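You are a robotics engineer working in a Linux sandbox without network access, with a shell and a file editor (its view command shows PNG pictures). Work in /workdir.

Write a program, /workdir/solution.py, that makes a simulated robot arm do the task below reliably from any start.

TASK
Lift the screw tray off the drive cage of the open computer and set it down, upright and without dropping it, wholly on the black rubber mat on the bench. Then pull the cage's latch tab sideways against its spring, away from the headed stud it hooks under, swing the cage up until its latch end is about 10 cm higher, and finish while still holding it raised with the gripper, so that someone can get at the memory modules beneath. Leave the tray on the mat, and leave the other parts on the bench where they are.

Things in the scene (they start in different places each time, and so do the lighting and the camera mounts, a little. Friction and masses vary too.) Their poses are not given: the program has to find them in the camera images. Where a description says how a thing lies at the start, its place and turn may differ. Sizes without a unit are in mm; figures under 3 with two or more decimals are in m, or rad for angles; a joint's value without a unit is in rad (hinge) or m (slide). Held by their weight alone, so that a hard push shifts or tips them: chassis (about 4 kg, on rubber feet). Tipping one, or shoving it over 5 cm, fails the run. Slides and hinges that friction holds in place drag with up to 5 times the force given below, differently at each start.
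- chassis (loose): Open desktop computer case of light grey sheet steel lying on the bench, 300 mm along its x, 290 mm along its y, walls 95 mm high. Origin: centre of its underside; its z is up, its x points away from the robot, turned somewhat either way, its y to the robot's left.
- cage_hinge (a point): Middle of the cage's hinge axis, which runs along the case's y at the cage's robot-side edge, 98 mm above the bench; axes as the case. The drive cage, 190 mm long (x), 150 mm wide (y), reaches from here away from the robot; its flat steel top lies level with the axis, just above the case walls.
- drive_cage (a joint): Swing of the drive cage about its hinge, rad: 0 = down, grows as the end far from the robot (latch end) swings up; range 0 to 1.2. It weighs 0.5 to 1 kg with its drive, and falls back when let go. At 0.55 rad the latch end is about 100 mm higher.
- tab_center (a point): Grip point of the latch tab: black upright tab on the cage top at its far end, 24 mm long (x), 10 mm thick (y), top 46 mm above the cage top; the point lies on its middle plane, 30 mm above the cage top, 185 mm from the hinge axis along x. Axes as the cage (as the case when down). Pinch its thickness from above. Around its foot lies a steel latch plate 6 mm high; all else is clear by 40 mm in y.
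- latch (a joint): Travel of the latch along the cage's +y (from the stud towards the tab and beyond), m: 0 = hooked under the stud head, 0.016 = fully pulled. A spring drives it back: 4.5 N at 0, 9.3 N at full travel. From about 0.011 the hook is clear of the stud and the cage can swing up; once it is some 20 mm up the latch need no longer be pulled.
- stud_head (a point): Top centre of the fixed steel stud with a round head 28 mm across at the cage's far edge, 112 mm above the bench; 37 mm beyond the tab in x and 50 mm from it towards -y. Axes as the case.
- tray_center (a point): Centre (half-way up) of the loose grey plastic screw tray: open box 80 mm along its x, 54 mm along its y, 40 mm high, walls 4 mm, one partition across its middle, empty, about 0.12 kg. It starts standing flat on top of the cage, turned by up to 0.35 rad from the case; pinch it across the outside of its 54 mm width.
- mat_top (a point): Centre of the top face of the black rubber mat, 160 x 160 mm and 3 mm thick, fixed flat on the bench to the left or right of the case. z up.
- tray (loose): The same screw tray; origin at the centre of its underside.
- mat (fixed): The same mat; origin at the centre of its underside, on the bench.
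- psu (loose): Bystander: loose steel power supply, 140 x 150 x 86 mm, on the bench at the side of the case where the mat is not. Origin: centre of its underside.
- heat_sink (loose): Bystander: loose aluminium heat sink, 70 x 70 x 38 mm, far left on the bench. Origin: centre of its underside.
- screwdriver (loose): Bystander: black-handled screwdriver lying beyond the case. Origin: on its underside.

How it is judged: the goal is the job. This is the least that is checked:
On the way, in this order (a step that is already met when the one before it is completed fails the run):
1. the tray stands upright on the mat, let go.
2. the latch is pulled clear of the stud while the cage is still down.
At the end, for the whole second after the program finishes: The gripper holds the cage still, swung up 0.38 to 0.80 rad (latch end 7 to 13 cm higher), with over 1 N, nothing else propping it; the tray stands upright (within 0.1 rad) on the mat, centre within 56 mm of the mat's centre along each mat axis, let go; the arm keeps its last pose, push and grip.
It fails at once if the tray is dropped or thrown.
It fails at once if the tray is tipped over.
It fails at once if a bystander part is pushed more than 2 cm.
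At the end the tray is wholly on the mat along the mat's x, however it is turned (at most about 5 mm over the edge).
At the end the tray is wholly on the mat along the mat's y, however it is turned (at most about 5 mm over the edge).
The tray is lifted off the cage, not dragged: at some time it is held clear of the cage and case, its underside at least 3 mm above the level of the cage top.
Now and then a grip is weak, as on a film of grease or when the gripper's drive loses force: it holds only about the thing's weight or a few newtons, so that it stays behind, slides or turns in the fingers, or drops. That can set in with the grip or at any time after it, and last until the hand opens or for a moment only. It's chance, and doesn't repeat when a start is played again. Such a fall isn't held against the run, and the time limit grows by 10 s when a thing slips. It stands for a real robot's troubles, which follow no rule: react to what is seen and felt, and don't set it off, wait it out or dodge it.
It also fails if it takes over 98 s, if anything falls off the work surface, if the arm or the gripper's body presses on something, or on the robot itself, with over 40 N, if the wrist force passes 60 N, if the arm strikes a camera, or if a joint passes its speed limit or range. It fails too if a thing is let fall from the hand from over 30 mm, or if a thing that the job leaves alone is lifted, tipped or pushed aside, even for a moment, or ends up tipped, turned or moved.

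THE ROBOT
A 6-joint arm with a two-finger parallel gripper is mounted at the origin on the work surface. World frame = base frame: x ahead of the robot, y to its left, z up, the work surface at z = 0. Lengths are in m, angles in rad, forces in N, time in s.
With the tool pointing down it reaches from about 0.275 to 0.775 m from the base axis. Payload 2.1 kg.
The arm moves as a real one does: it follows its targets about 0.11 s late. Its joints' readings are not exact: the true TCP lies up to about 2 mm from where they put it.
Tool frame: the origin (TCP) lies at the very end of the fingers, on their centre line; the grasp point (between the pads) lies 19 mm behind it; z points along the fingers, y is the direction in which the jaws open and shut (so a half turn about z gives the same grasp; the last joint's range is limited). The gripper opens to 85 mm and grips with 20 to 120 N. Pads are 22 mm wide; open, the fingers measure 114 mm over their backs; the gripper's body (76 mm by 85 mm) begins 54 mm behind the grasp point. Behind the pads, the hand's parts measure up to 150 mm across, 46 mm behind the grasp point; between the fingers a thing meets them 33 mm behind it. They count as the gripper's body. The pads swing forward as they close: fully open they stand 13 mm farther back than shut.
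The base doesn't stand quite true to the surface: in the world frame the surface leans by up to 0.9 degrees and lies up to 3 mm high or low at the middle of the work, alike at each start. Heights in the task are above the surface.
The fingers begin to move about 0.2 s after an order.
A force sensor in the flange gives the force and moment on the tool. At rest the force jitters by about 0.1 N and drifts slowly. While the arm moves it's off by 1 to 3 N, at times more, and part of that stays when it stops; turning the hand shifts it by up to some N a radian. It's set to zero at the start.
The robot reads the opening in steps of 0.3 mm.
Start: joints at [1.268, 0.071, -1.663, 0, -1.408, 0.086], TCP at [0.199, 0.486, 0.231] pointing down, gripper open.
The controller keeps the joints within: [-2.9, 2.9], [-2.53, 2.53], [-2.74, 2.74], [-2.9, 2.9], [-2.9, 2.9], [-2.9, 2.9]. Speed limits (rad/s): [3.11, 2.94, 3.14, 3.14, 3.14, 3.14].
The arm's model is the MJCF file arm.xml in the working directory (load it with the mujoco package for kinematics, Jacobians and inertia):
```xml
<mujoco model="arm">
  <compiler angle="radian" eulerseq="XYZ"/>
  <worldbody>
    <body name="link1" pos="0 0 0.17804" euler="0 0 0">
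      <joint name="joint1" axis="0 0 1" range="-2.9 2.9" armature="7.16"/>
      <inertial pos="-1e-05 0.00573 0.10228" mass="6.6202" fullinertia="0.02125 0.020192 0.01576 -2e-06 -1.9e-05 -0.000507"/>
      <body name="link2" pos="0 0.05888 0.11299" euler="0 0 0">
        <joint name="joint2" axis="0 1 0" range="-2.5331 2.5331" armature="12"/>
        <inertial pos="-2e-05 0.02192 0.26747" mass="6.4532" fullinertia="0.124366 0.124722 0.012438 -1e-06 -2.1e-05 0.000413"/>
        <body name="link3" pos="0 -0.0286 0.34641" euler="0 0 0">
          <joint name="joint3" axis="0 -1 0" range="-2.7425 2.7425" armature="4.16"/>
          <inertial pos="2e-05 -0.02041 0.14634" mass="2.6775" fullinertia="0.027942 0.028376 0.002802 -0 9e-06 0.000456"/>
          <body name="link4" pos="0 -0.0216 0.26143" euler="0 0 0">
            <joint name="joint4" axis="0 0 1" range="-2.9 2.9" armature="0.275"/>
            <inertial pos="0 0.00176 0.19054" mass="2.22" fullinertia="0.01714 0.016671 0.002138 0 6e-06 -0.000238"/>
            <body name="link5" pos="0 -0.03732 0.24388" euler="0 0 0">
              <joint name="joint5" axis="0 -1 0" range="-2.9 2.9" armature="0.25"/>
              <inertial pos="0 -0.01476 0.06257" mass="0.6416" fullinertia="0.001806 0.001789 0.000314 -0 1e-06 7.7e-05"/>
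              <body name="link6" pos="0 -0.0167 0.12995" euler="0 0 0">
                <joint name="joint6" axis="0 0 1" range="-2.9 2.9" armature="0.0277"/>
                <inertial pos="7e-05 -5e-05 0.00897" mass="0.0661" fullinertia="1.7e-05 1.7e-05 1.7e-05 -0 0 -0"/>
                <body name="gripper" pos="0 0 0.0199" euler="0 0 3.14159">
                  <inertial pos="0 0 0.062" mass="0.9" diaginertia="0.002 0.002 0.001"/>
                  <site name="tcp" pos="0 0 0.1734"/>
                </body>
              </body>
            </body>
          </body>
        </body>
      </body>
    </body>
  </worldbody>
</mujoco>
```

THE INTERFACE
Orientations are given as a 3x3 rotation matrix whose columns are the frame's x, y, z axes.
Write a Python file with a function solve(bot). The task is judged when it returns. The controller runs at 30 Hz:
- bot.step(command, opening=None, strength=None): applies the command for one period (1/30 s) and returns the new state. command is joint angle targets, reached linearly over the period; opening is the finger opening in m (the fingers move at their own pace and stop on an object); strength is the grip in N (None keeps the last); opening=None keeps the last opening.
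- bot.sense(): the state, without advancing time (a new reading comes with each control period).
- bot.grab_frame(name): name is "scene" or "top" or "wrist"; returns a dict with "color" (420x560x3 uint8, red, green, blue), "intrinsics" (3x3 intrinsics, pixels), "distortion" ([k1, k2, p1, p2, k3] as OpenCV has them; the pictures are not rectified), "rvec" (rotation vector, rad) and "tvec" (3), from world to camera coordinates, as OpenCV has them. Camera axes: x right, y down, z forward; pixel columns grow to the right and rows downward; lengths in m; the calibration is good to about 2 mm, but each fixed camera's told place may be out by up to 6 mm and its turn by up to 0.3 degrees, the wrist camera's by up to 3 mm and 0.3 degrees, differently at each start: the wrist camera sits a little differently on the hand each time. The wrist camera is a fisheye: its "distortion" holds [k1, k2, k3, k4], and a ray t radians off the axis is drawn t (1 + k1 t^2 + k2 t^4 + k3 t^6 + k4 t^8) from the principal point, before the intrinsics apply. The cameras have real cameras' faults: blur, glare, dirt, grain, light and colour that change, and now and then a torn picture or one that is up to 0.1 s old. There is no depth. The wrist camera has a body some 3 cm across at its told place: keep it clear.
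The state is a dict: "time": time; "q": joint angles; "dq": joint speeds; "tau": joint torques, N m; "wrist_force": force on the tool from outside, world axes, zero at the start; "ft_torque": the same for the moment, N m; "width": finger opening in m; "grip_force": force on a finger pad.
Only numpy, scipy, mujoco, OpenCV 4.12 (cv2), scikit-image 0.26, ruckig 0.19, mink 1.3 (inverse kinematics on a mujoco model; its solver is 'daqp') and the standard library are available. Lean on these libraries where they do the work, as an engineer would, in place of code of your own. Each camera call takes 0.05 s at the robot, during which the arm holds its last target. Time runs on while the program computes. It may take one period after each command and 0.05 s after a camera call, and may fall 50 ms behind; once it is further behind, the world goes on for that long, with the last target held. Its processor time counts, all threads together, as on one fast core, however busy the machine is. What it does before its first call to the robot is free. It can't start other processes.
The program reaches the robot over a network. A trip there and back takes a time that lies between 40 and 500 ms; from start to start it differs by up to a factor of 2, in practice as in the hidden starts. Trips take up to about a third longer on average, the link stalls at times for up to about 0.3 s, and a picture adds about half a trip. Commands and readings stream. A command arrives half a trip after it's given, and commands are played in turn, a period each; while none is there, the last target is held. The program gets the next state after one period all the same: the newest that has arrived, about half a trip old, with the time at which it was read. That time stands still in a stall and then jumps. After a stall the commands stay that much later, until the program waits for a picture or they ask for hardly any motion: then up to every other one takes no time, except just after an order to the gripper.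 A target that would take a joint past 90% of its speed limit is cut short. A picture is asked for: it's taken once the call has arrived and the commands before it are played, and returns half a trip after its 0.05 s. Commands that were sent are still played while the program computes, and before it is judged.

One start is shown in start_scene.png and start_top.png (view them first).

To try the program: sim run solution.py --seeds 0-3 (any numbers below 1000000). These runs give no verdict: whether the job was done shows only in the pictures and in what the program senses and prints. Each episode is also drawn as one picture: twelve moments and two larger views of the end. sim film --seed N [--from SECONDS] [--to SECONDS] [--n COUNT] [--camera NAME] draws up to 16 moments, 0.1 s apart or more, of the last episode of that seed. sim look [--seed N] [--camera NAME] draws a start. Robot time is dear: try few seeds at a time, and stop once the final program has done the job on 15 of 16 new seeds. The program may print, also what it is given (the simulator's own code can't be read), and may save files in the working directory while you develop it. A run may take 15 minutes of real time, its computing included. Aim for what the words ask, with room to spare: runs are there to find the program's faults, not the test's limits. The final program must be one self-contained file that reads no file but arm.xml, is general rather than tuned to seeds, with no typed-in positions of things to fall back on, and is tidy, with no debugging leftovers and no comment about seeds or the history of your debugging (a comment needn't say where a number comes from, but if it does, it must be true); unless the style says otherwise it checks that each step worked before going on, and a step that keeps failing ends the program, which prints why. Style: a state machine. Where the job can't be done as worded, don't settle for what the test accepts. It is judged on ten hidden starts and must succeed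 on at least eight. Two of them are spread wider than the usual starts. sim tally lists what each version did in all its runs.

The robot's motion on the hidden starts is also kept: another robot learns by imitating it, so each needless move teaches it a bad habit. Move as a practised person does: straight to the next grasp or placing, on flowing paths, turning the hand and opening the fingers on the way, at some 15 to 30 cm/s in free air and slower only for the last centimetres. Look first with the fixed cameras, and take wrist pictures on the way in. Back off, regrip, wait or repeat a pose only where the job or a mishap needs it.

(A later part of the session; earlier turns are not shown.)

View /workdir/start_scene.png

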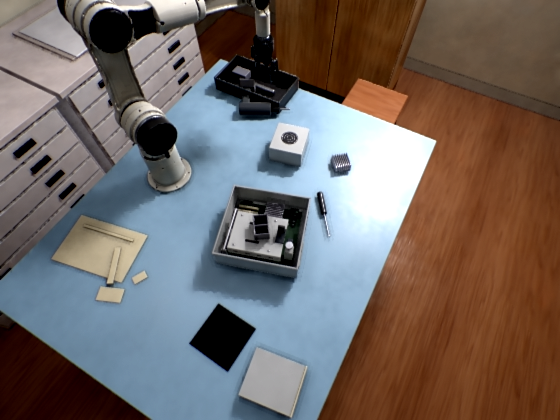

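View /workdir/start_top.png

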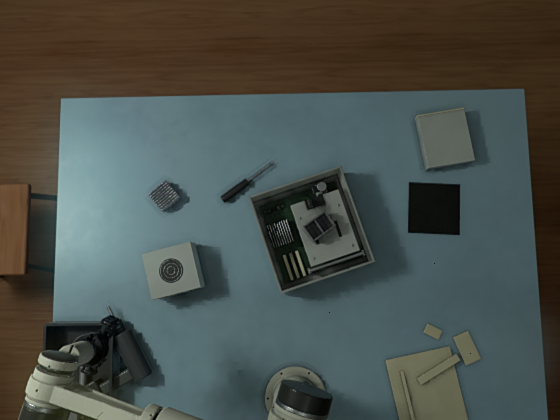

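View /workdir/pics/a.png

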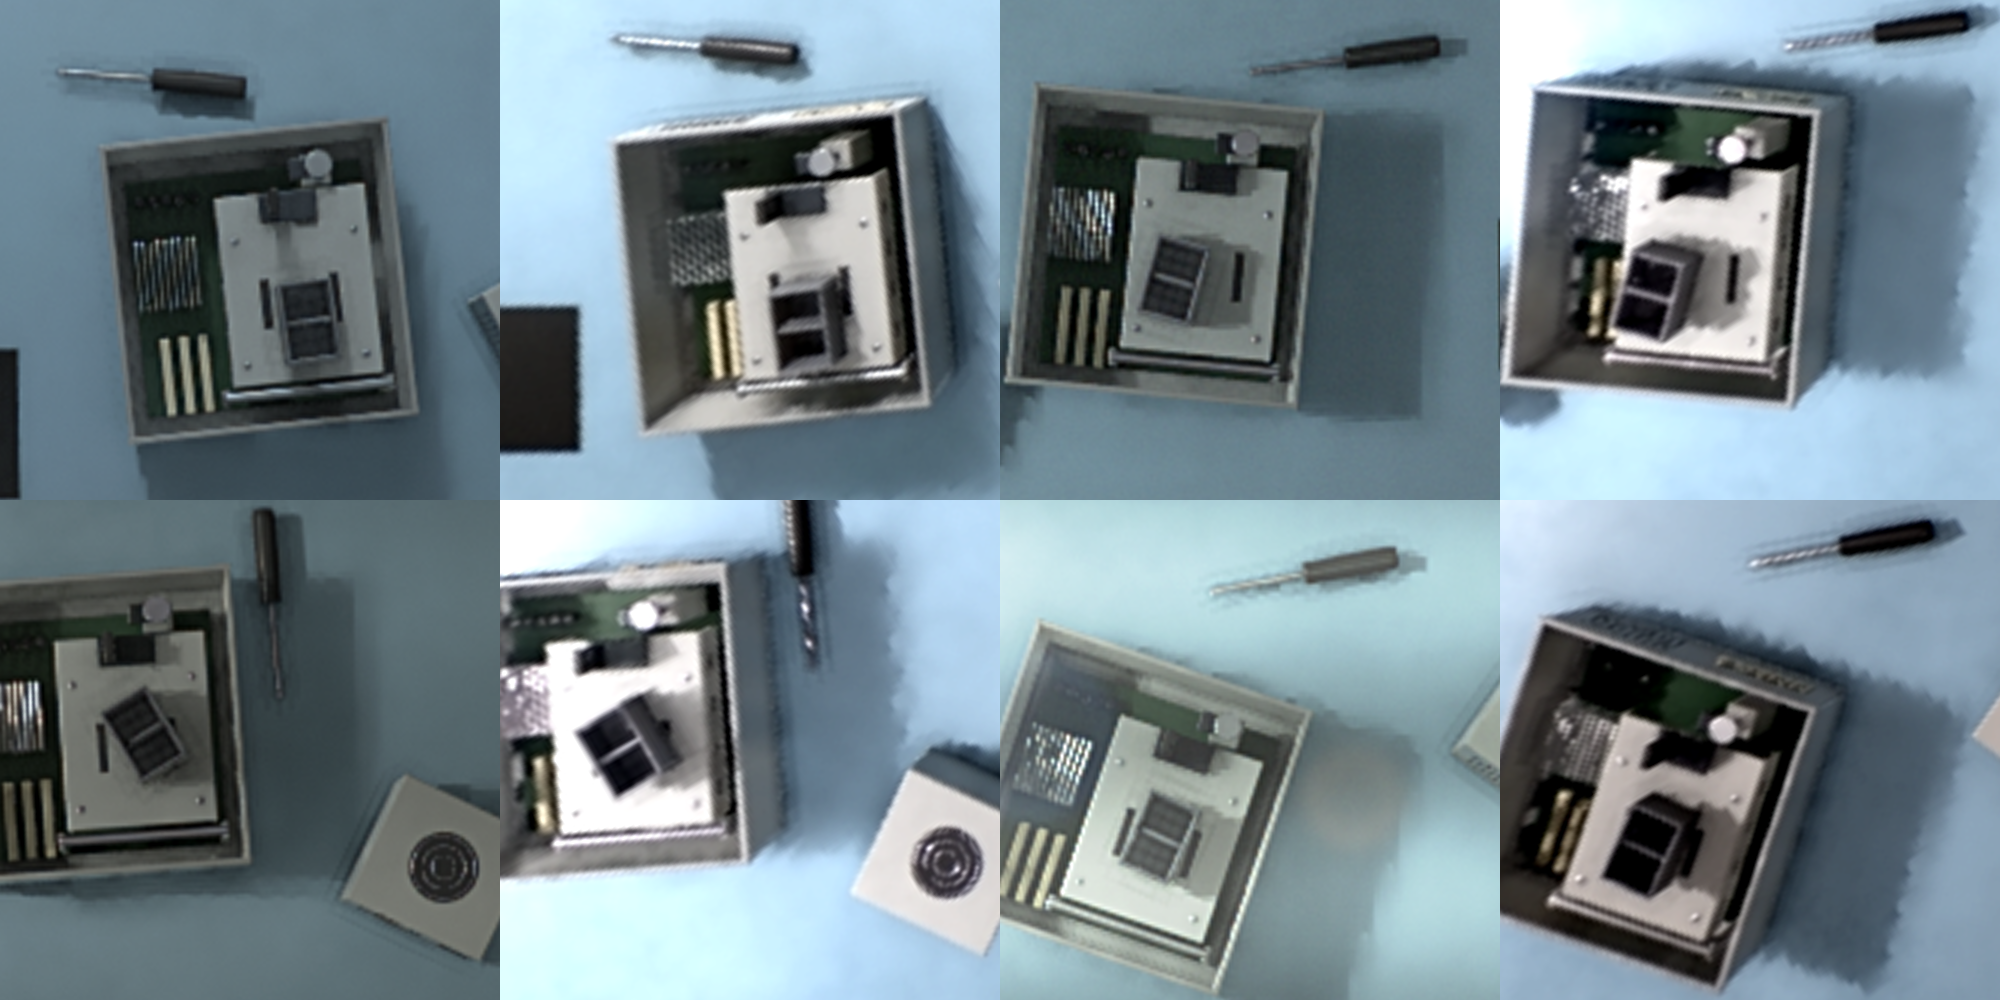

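```bash
cd /workdir; cat > dev/c1.py <<'E'
import cv2,numpy as np,time
def rz(a): c,s=np.cos(a),np.sin(a); return np.array([[c,-s,0],[s,c,0],[0,0,1.]])
def ortho(f,xs,ys,z):
    X,Y=np.meshgrid(xs,ys,indexing='ij')
    P=np.stack([X,Y,X*0+z],-1)@cv2.Rodrigues(f['rvec'])[0].T+f['tvec']
    uv=((P/P[...,2:])@f['intrinsics'].T)[...,:2].astype('f4')
    return cv2.remap(f['color'],uv,None,cv2.INTER_LINEAR)
def case(f):
    r=.004; xs=np.arange(.15,.95,r); ys=np.arange(-.5,.5,r)
    g=ortho(f,xs,ys,.098).astype('f4').mean(2); g=g-cv2.GaussianBlur(g,(0,0),6)
    g/=np.sqrt(cv2.GaussianBlur(g*g,(0,0),15))+3
    k=np.arange(-50,51)*r; U,V=np.meshgrid(k,k,indexing='ij'); best=[]
    for a in np.arange(-1,1,.05):
        x=U*np.cos(a)+V*np.sin(a); y=-U*np.sin(a)+V*np.cos(a)
        t=np.full(x.shape,.7,'f4')
        def box(x0,x1,y0,y1,v): t[(x>x0)&(x<x1)&(y>y0)&(y<y1)]=v
        box(-.15,.15,-.145,.145,.8);box(-.144,.144,-.139,.139,.25);box(-.105,.085,-.1125,.0375,1)
        box(-.07,.01,-.065,-.01,.5);box(.055,.085,-.065,-.007,.2)
        t-=cv2.GaussianBlur(t,(0,0),6)
        m=cv2.matchTemplate(g,t,cv2.TM_CCOEFF_NORMED);_,v,_,(j,i)=cv2.minMaxLoc(m);best.append((v,xs[i+50],ys[j+50],a))
    return max(best)
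if __name__=='__main__':
    from common import *
    for i in range(12):
        t=time.time();print(i,np.array(case(cap(i)['f'][0][1])),time.time()-t)
E
python dev/c1.py; python -c "
import mink,inspect;print(inspect.signature(mink.solve_ik));print(inspect.signature(mink.FrameTask.__init__))"
```

```text
0 [ 0.5403  0.578  -0.036  -0.55  ] 0.03999948501586914
1 [ 0.556  0.522 -0.06   0.1  ] 0.03612637519836426
2 [ 0.5815  0.562  -0.072  -0.6   ] 0.035864830017089844
3 [ 0.5686  0.554   0.036  -0.1   ] 0.03693199157714844
4 [ 0.5592  0.586  -0.104  -0.3   ] 0.03449606895446777
5 [0.544 0.578 0.104 0.05 ] 0.03514385223388672
6 [ 0.5434  0.542  -0.056  -0.2   ] 0.035231590270996094
7 [ 0.5135  0.562   0.108  -0.1   ] 0.035689353942871094
8 [ 0.5626  0.526  -0.044  -0.6   ] 0.034467458724975586
9 [ 0.6004  0.622  -0.084  -0.35  ] 0.035614967346191406
10 [ 0.5596  0.562   0.068  -0.2   ] 0.035894155502319336
11 [ 0.593  0.494  0.072 -0.35 ] 0.03637361526489258
(configuration: mink.configuration.Configuration, tasks: Sequence[mink.tasks.task.BaseTask], dt: float, solver: str, damping: float = 1e-12, safety_break: bool = False, limits: Optional[Sequence[mink.limits.limit.Limit]] = None, constraints: Optional[Sequence[mink.tasks.task.Task]] = None, **kwargs) -> numpy.ndarray
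(self, frame_name: 'str | int', frame_type: 'str', position_cost: 'npt.ArrayLike', orientation_cost: 'npt.ArrayLike', gain: 'float' = 1.0, lm_damping: 'float' = 0.0)
```

```bash
cd /workdir; cat > dev/cap2.py <<'E'
import pickle,os,sys,numpy as np,mujoco,mink,cv2
from scipy.spatial.transform import Rotation as Ro, Slerp
E
sed -n '2,21p' dev/c1.py | grep -v __main__ >> dev/cap2.py; cat >> dev/cap2.py <<'E'
def solve(bot):
    m=mujoco.MjModel.from_xml_path('arm.xml');cfg=mink.Configuration(m);task=mink.FrameTask('tcp','site',1,1)
    s=bot.sense();cfg.update(s['q']);log=[];fr=[]
    def pose():
        T=cfg.get_transform_frame_to_world('tcp','site');return T.translation(),T.rotation().as_matrix()
    def go(p,R,T,op=None):
        p0,R0=pose();sl=Slerp([0,1],Ro.from_matrix([R0,R]));n=int(T*30)
        for i in list(range(1,n+1))+[n]*8:
            u=i/n;u=u**3*(10-15*u+6*u*u)
            task.set_target(mink.SE3.from_rotation_and_translation(mink.SO3.from_matrix(sl(min(u,1)).as_matrix()),p0+u*(p-p0)))
            for _ in range(3): cfg.integrate_inplace(mink.solve_ik(cfg,[task],1,'daqp',1e-6),1)
            log.append((cfg.q.copy(),bot.step(cfg.q.copy(),opening=op)))
    def pic(n): f=bot.grab_frame(n);fr.append((n,f,bot.sense()));return f
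    _,x,y,a=case(pic('top'));pic('scene');C=rz(a);c=np.array([x,y,0]);R=C@np.diag([1,-1,-1])
    go(c+C@[-.03,-.0375,.215],R,2.5);pic('wrist')
    go(c+C@[-.03,-.0375,.18],R,.6);pic('wrist')
    go(c+C@[.07,-.0375,.18],R,1,.04);pic('wrist')
    go(c+C@[.07,-.0375,.21],R,.8,0.);pic('wrist')
    i=len([x for x in os.listdir('/workdir/data') if x.startswith('w')])
    pickle.dump(dict(f=fr,log=log,case=(x,y,a)),open('/workdir/data/w%d.pkl'%i,'wb'))
E
sim run dev/cap2.py --seeds 0-3; cat > dev/v3.py <<'E'
from common import *
L=[]
for i in range(4):
    o=pickle.load(open('data/w%d.pkl'%i,'rb'));L+=[f[1]['color'] for f in o['f'][2:]]
cv2.imwrite('pics/a.png',grid(L,4)[...,::-1])
cv2.imwrite('pics/b.png',cv2.resize(grid([L[5],L[6]],2),None,fx=2,fy=2,interpolation=cv2.INTER_CUBIC)[...,::-1])
E
python dev/v3.py
```

View /workdir/pics/a.png

View /workdir/pics/b.png

```text
seed 0: ran (10.1 s)
  peaks (forces smoothed over 0.04 s; joint_speed as a share of its limit): {'wrist_N': 2.37, 'joint_speed': 0.36}
seed 1: ran (9.7 s)
  peaks (forces smoothed over 0.04 s; joint_speed as a share of its limit): {'wrist_N': 0.78, 'joint_speed': 0.4}
seed 2: ran (9.82 s)
  peaks (forces smoothed over 0.04 s; joint_speed as a share of its limit): {'wrist_N': 0.69, 'joint_speed': 0.39}
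seed 3: ran (9.69 s)
  peaks (forces smoothed over 0.04 s; joint_speed as a share of its limit): {'wrist_N': 1.26, 'joint_speed': 0.32}
seed 0 drawn, picture: /workdir/pics/film_16_0.png
seed 1 drawn, picture: /workdir/pics/film_16_1.png
seed 2 drawn, picture: /workdir/pics/film_16_2.png
seed 3 drawn, picture: /workdir/pics/film_16_3.png
4 run
```

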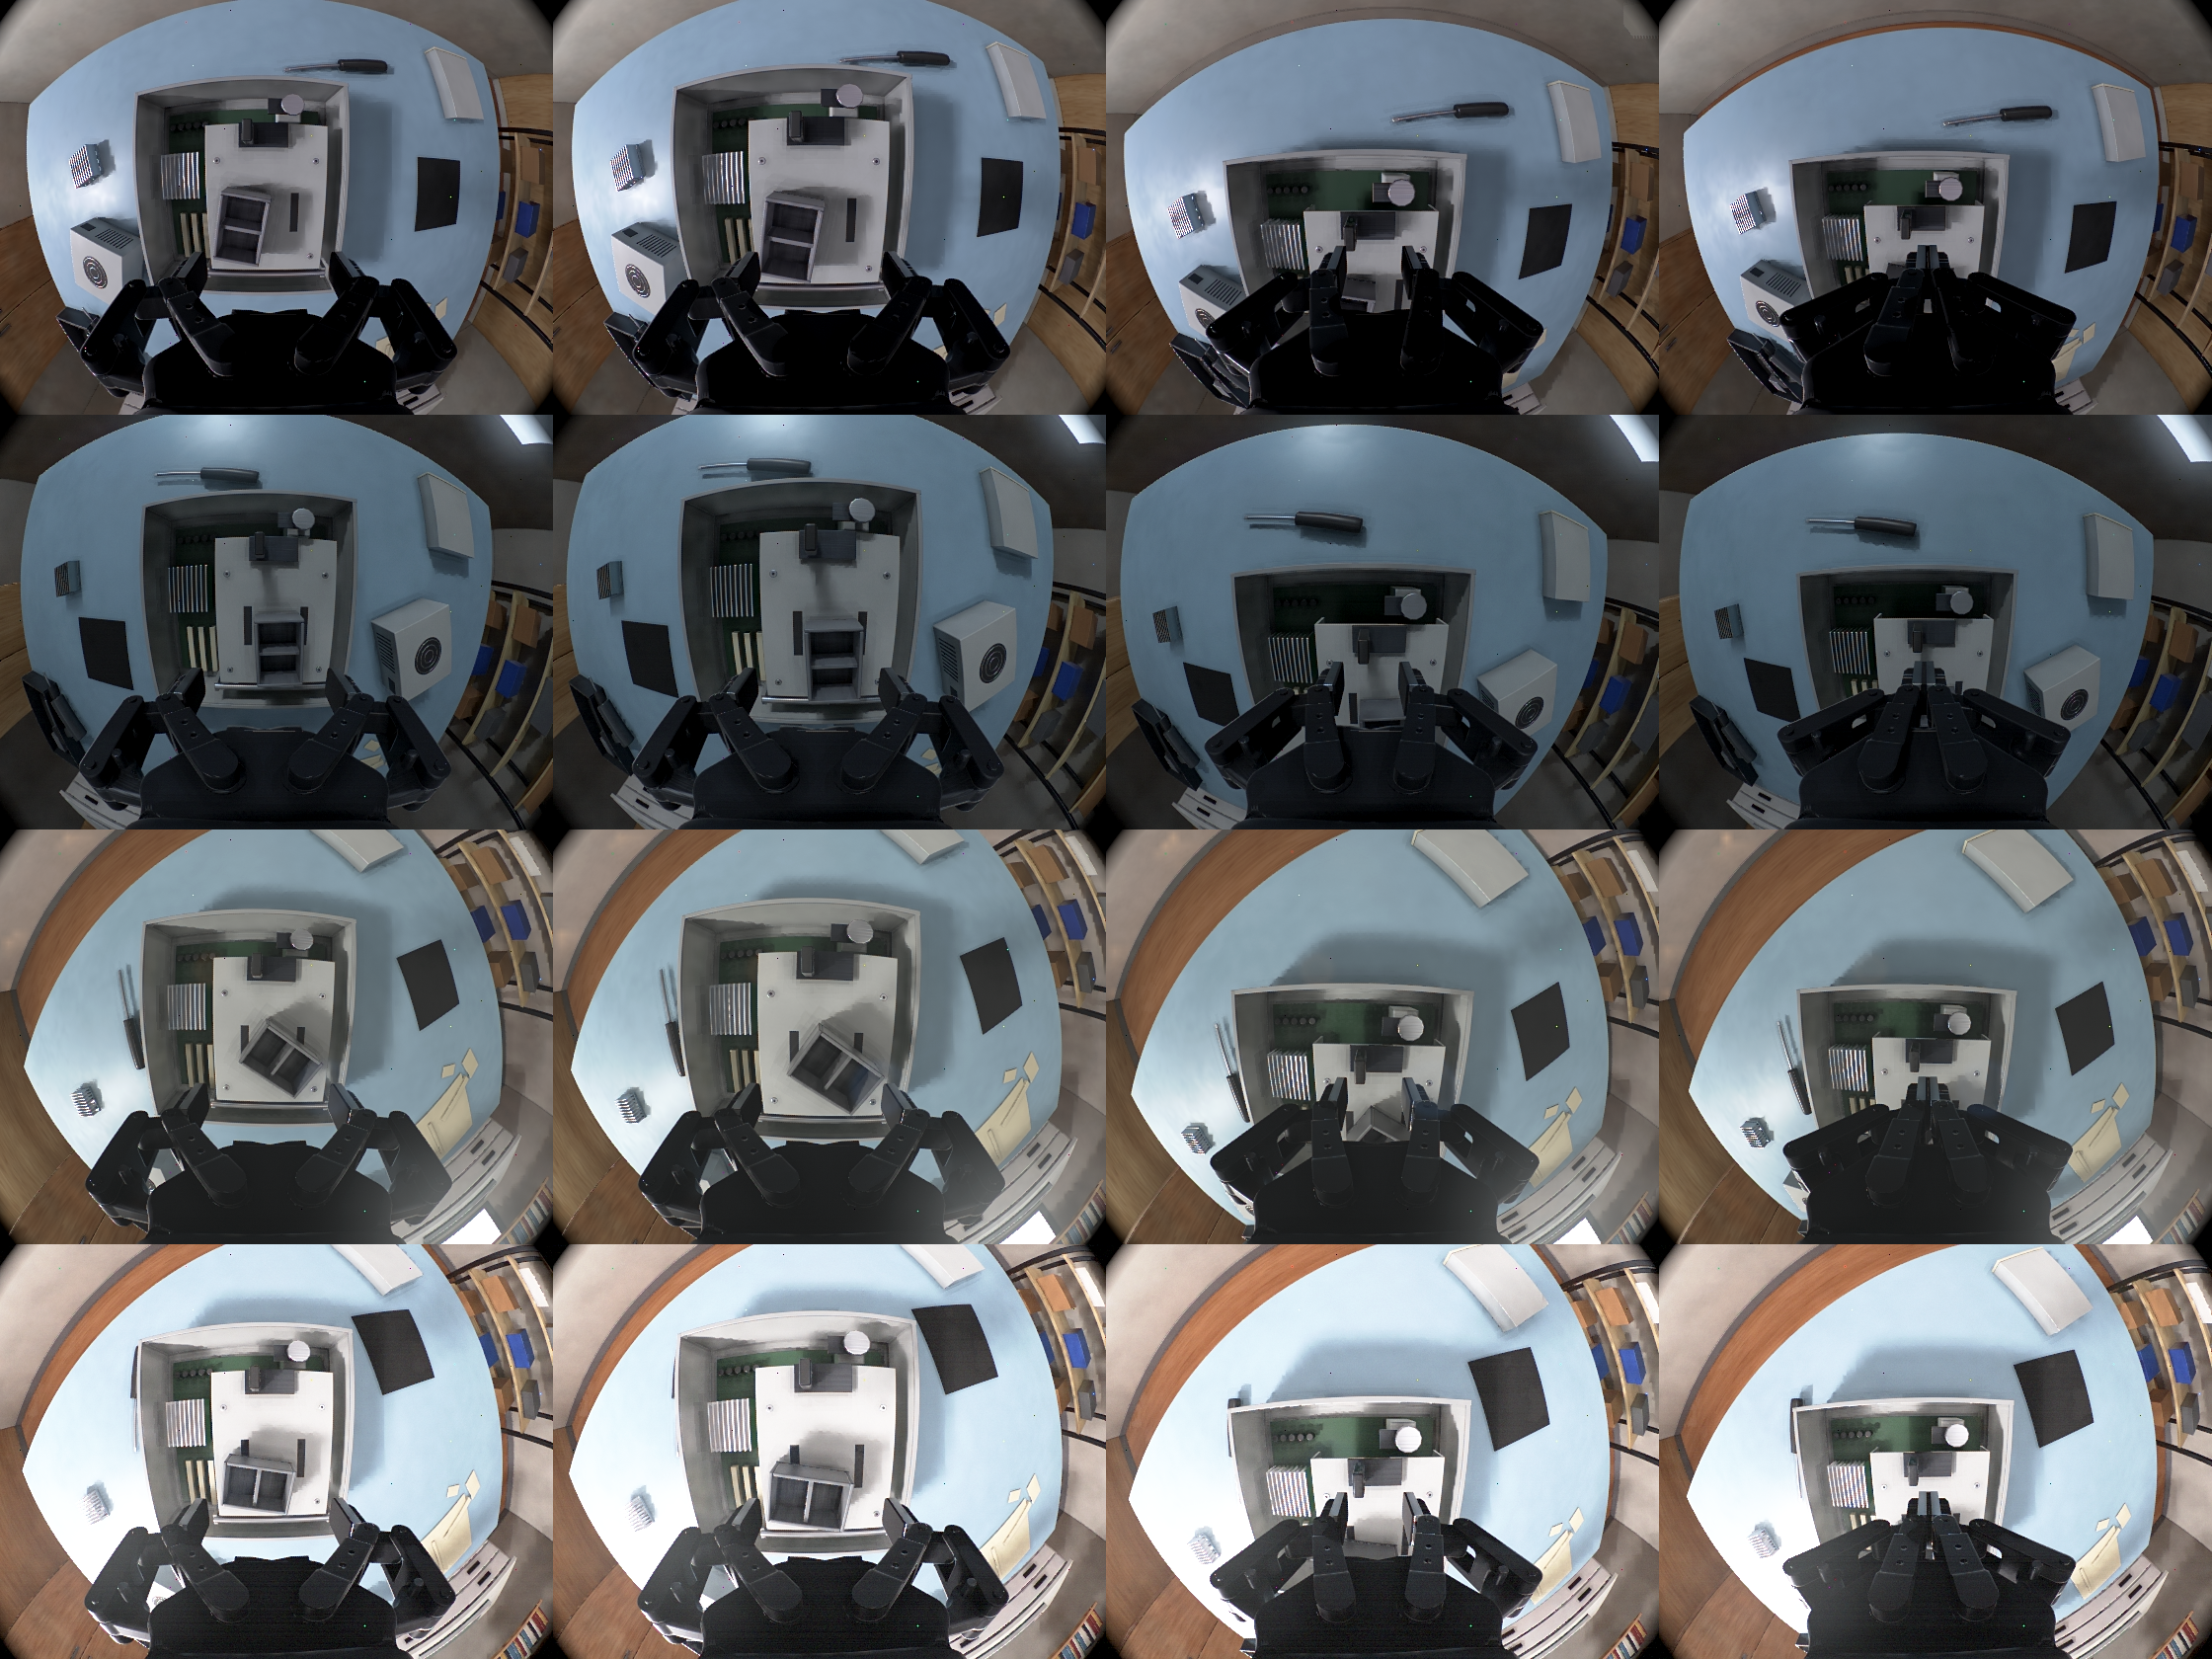

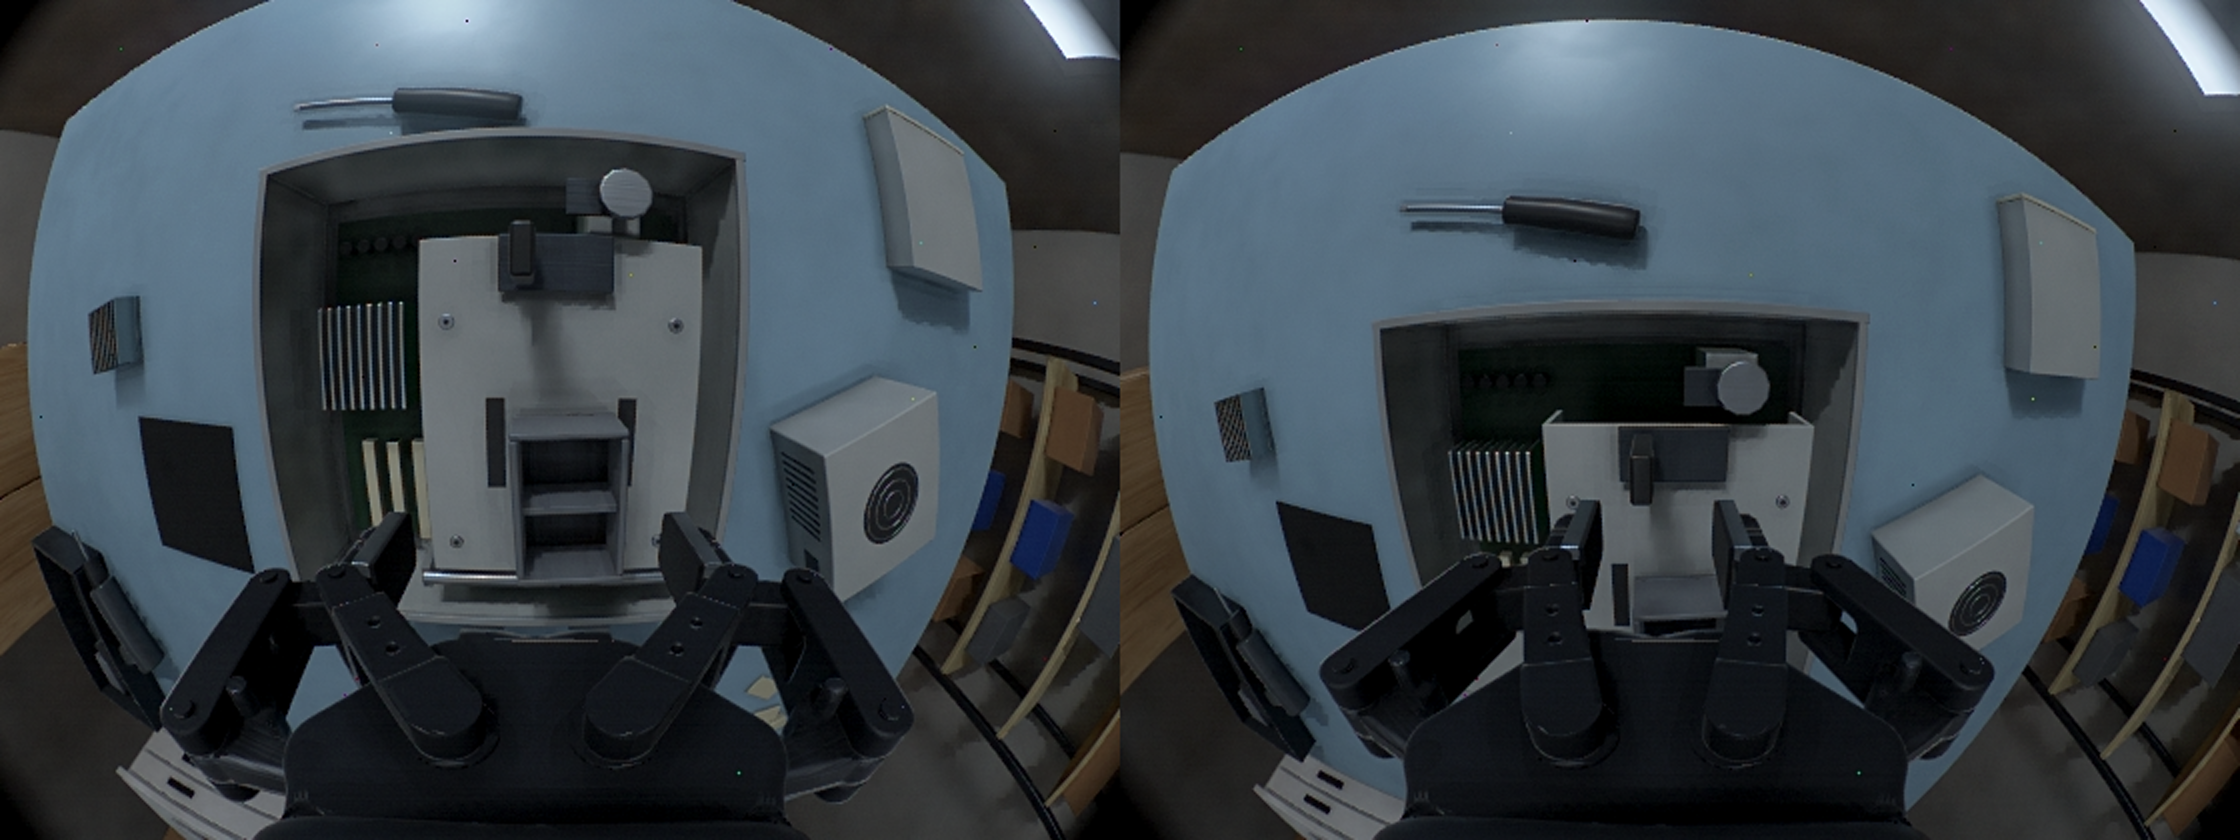

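```bash
cd /workdir; cat >> dev/common.py <<'E'
def rz(a): c,s=np.cos(a),np.sin(a); return np.array([[c,-s,0],[s,c,0],[0,0,1.]])
def W(i): return pickle.load(open('/workdir/data/w%d.pkl'%i,'rb'))
def fish(f,P):
    return cv2.fisheye.projectPoints(P.reshape(-1,1,3),f['rvec'],f['tvec'],f['intrinsics'],f['distortion'])[0].reshape(P.shape[:-1]+(2,))
E
cat > dev/v4.py <<'E'
from common import *
L=[]
for i in (0,2):
  o=W(i);x,y,a=o['case']
  for k in (3,4):
    f=o['f'][k][1]
    X,Y=np.meshgrid(.2-np.arange(800)*.0005,.2-np.arange(800)*.0005,indexing='ij')
    P=np.stack([X,Y,X*0+.098],-1)@rz(a).T+[x,y,0]
    L.append(cv2.remap(f['color'],fish(f,P).astype('f4'),None,cv2.INTER_CUBIC))
cv2.imwrite('pics/a.png',grid(L,2)[...,::-1])
L=[]
for i in range(4):
  for k in (3,4):
    im=W(i)['f'][k][1]['color'][230:350,130:410];im=(255*(im/255)**.6).astype('u1')
    L.append(cv2.resize(im,None,fx=3.5,fy=3.5,interpolation=cv2.INTER_CUBIC))
cv2.imwrite('pics/b.png',grid(L,2)[...,::-1])
o=W(1)
for c,s in o['log'][::8]: print(round(s['time'],2),(s['q']-c),s['wrist_force'],round(s['width'],4))
E
python dev/v4.py
```

View /workdir/pics/a.png

View /workdir/pics/b.png

```text
0.68 [ 0.  0.  0.  0.  0. -0.] [-0.3105  0.0283 -0.0904] 0.0853
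0.99 [ 0.0127  0.0174  0.0187  0.     -0.0012 -0.0028] [-0.0584 -0.0732 -0.5114] 0.0853
1.24 [ 0.0713  0.0891  0.0915  0.     -0.0042 -0.0105] [0.0627 0.9281 0.0776] 0.0853
1.48 [ 0.1861  0.1813  0.1776  0.0001  0.0024 -0.0001] [0.3372 1.6413 0.5163] 0.0853
1.79 [0.3098 0.1715 0.1562 0.0002 0.0162 0.0608] [-2.646   1.8894  0.3371] 0.0853
2.04 [0.4369 0.0639 0.0623 0.0002 0.0041 0.1372] [-3.0851  0.4667  0.2475] 0.0853
2.28 [ 0.4568 -0.1031 -0.0732  0.0002 -0.0252  0.1495] [-2.2282  0.1915  0.773 ] 0.0853
2.57 [ 0.305  -0.1833 -0.1523  0.0001 -0.0278  0.0759] [-4.1012 -0.6098 -1.176 ] 0.0853
2.86 [ 0.1407 -0.1288 -0.1189  0.0001 -0.0096  0.0185] [-4.6636 -0.6414 -0.9932] 0.0853
3.07 [ 0.0621 -0.0678 -0.0654  0.0001 -0.0026  0.0044] [-6.6971 -0.5777  0.172 ] 0.0853
3.39 [ 0.0035 -0.0052 -0.0052  0.0001 -0.0001  0.0003] [-6.5701 -0.2803  0.1486] 0.0853
4.06 [ 0.0002 -0.0045  0.0103  0.0001 -0.0148  0.    ] [-6.173   0.9417 -0.3333] 0.0853
4.32 [ 0.     -0.0213  0.0433  0.0001 -0.0632 -0.    ] [-6.4237  0.5271  0.1553] 0.0853
4.58 [ 0.     -0.0109  0.0191  0.0001 -0.0298  0.    ] [-5.1378 -0.2252  0.9785] 0.0853
5.24 [-0.0008 -0.0049 -0.0052  0.0001  0.0002 -0.0008] [-6.4596 -0.0907  0.9295] 0.0853
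5.51 [-0.0124 -0.0863 -0.0919  0.0001  0.0056 -0.0124] [-5.9609 -0.2315  1.0153] 0.0853
5.78 [-0.0239 -0.1795 -0.199   0.0001  0.0223 -0.0229] [-7.4304 -0.0163 -0.0354] 0.0626
6.04 [-0.0138 -0.1145 -0.1356  0.0001  0.0216 -0.0135] [-5.9907 -0.8058  0.3903] 0.0399
6.31 [-0.002  -0.0126 -0.0189  0.0001  0.0047 -0.0021] [-6.146  -0.3719 -0.2328] 0.0399
6.99 [-0.      0.0015 -0.0039 -0.0001  0.0059 -0.    ] [-5.9523  0.1068 -0.2441] 0.0399
7.27 [-0.      0.0115 -0.0244 -0.0001  0.0358 -0.    ] [-5.9955 -0.4486 -0.1663] 0.0399
7.52 [ 0.      0.0112 -0.025  -0.0001  0.0354  0.    ] [-6.8339 -0.2864  0.2281] 0.0055
7.81 [ 0.      0.0007 -0.0028 -0.      0.0045  0.    ] [-5.9142 -0.1278  0.245 ] 0.0
```

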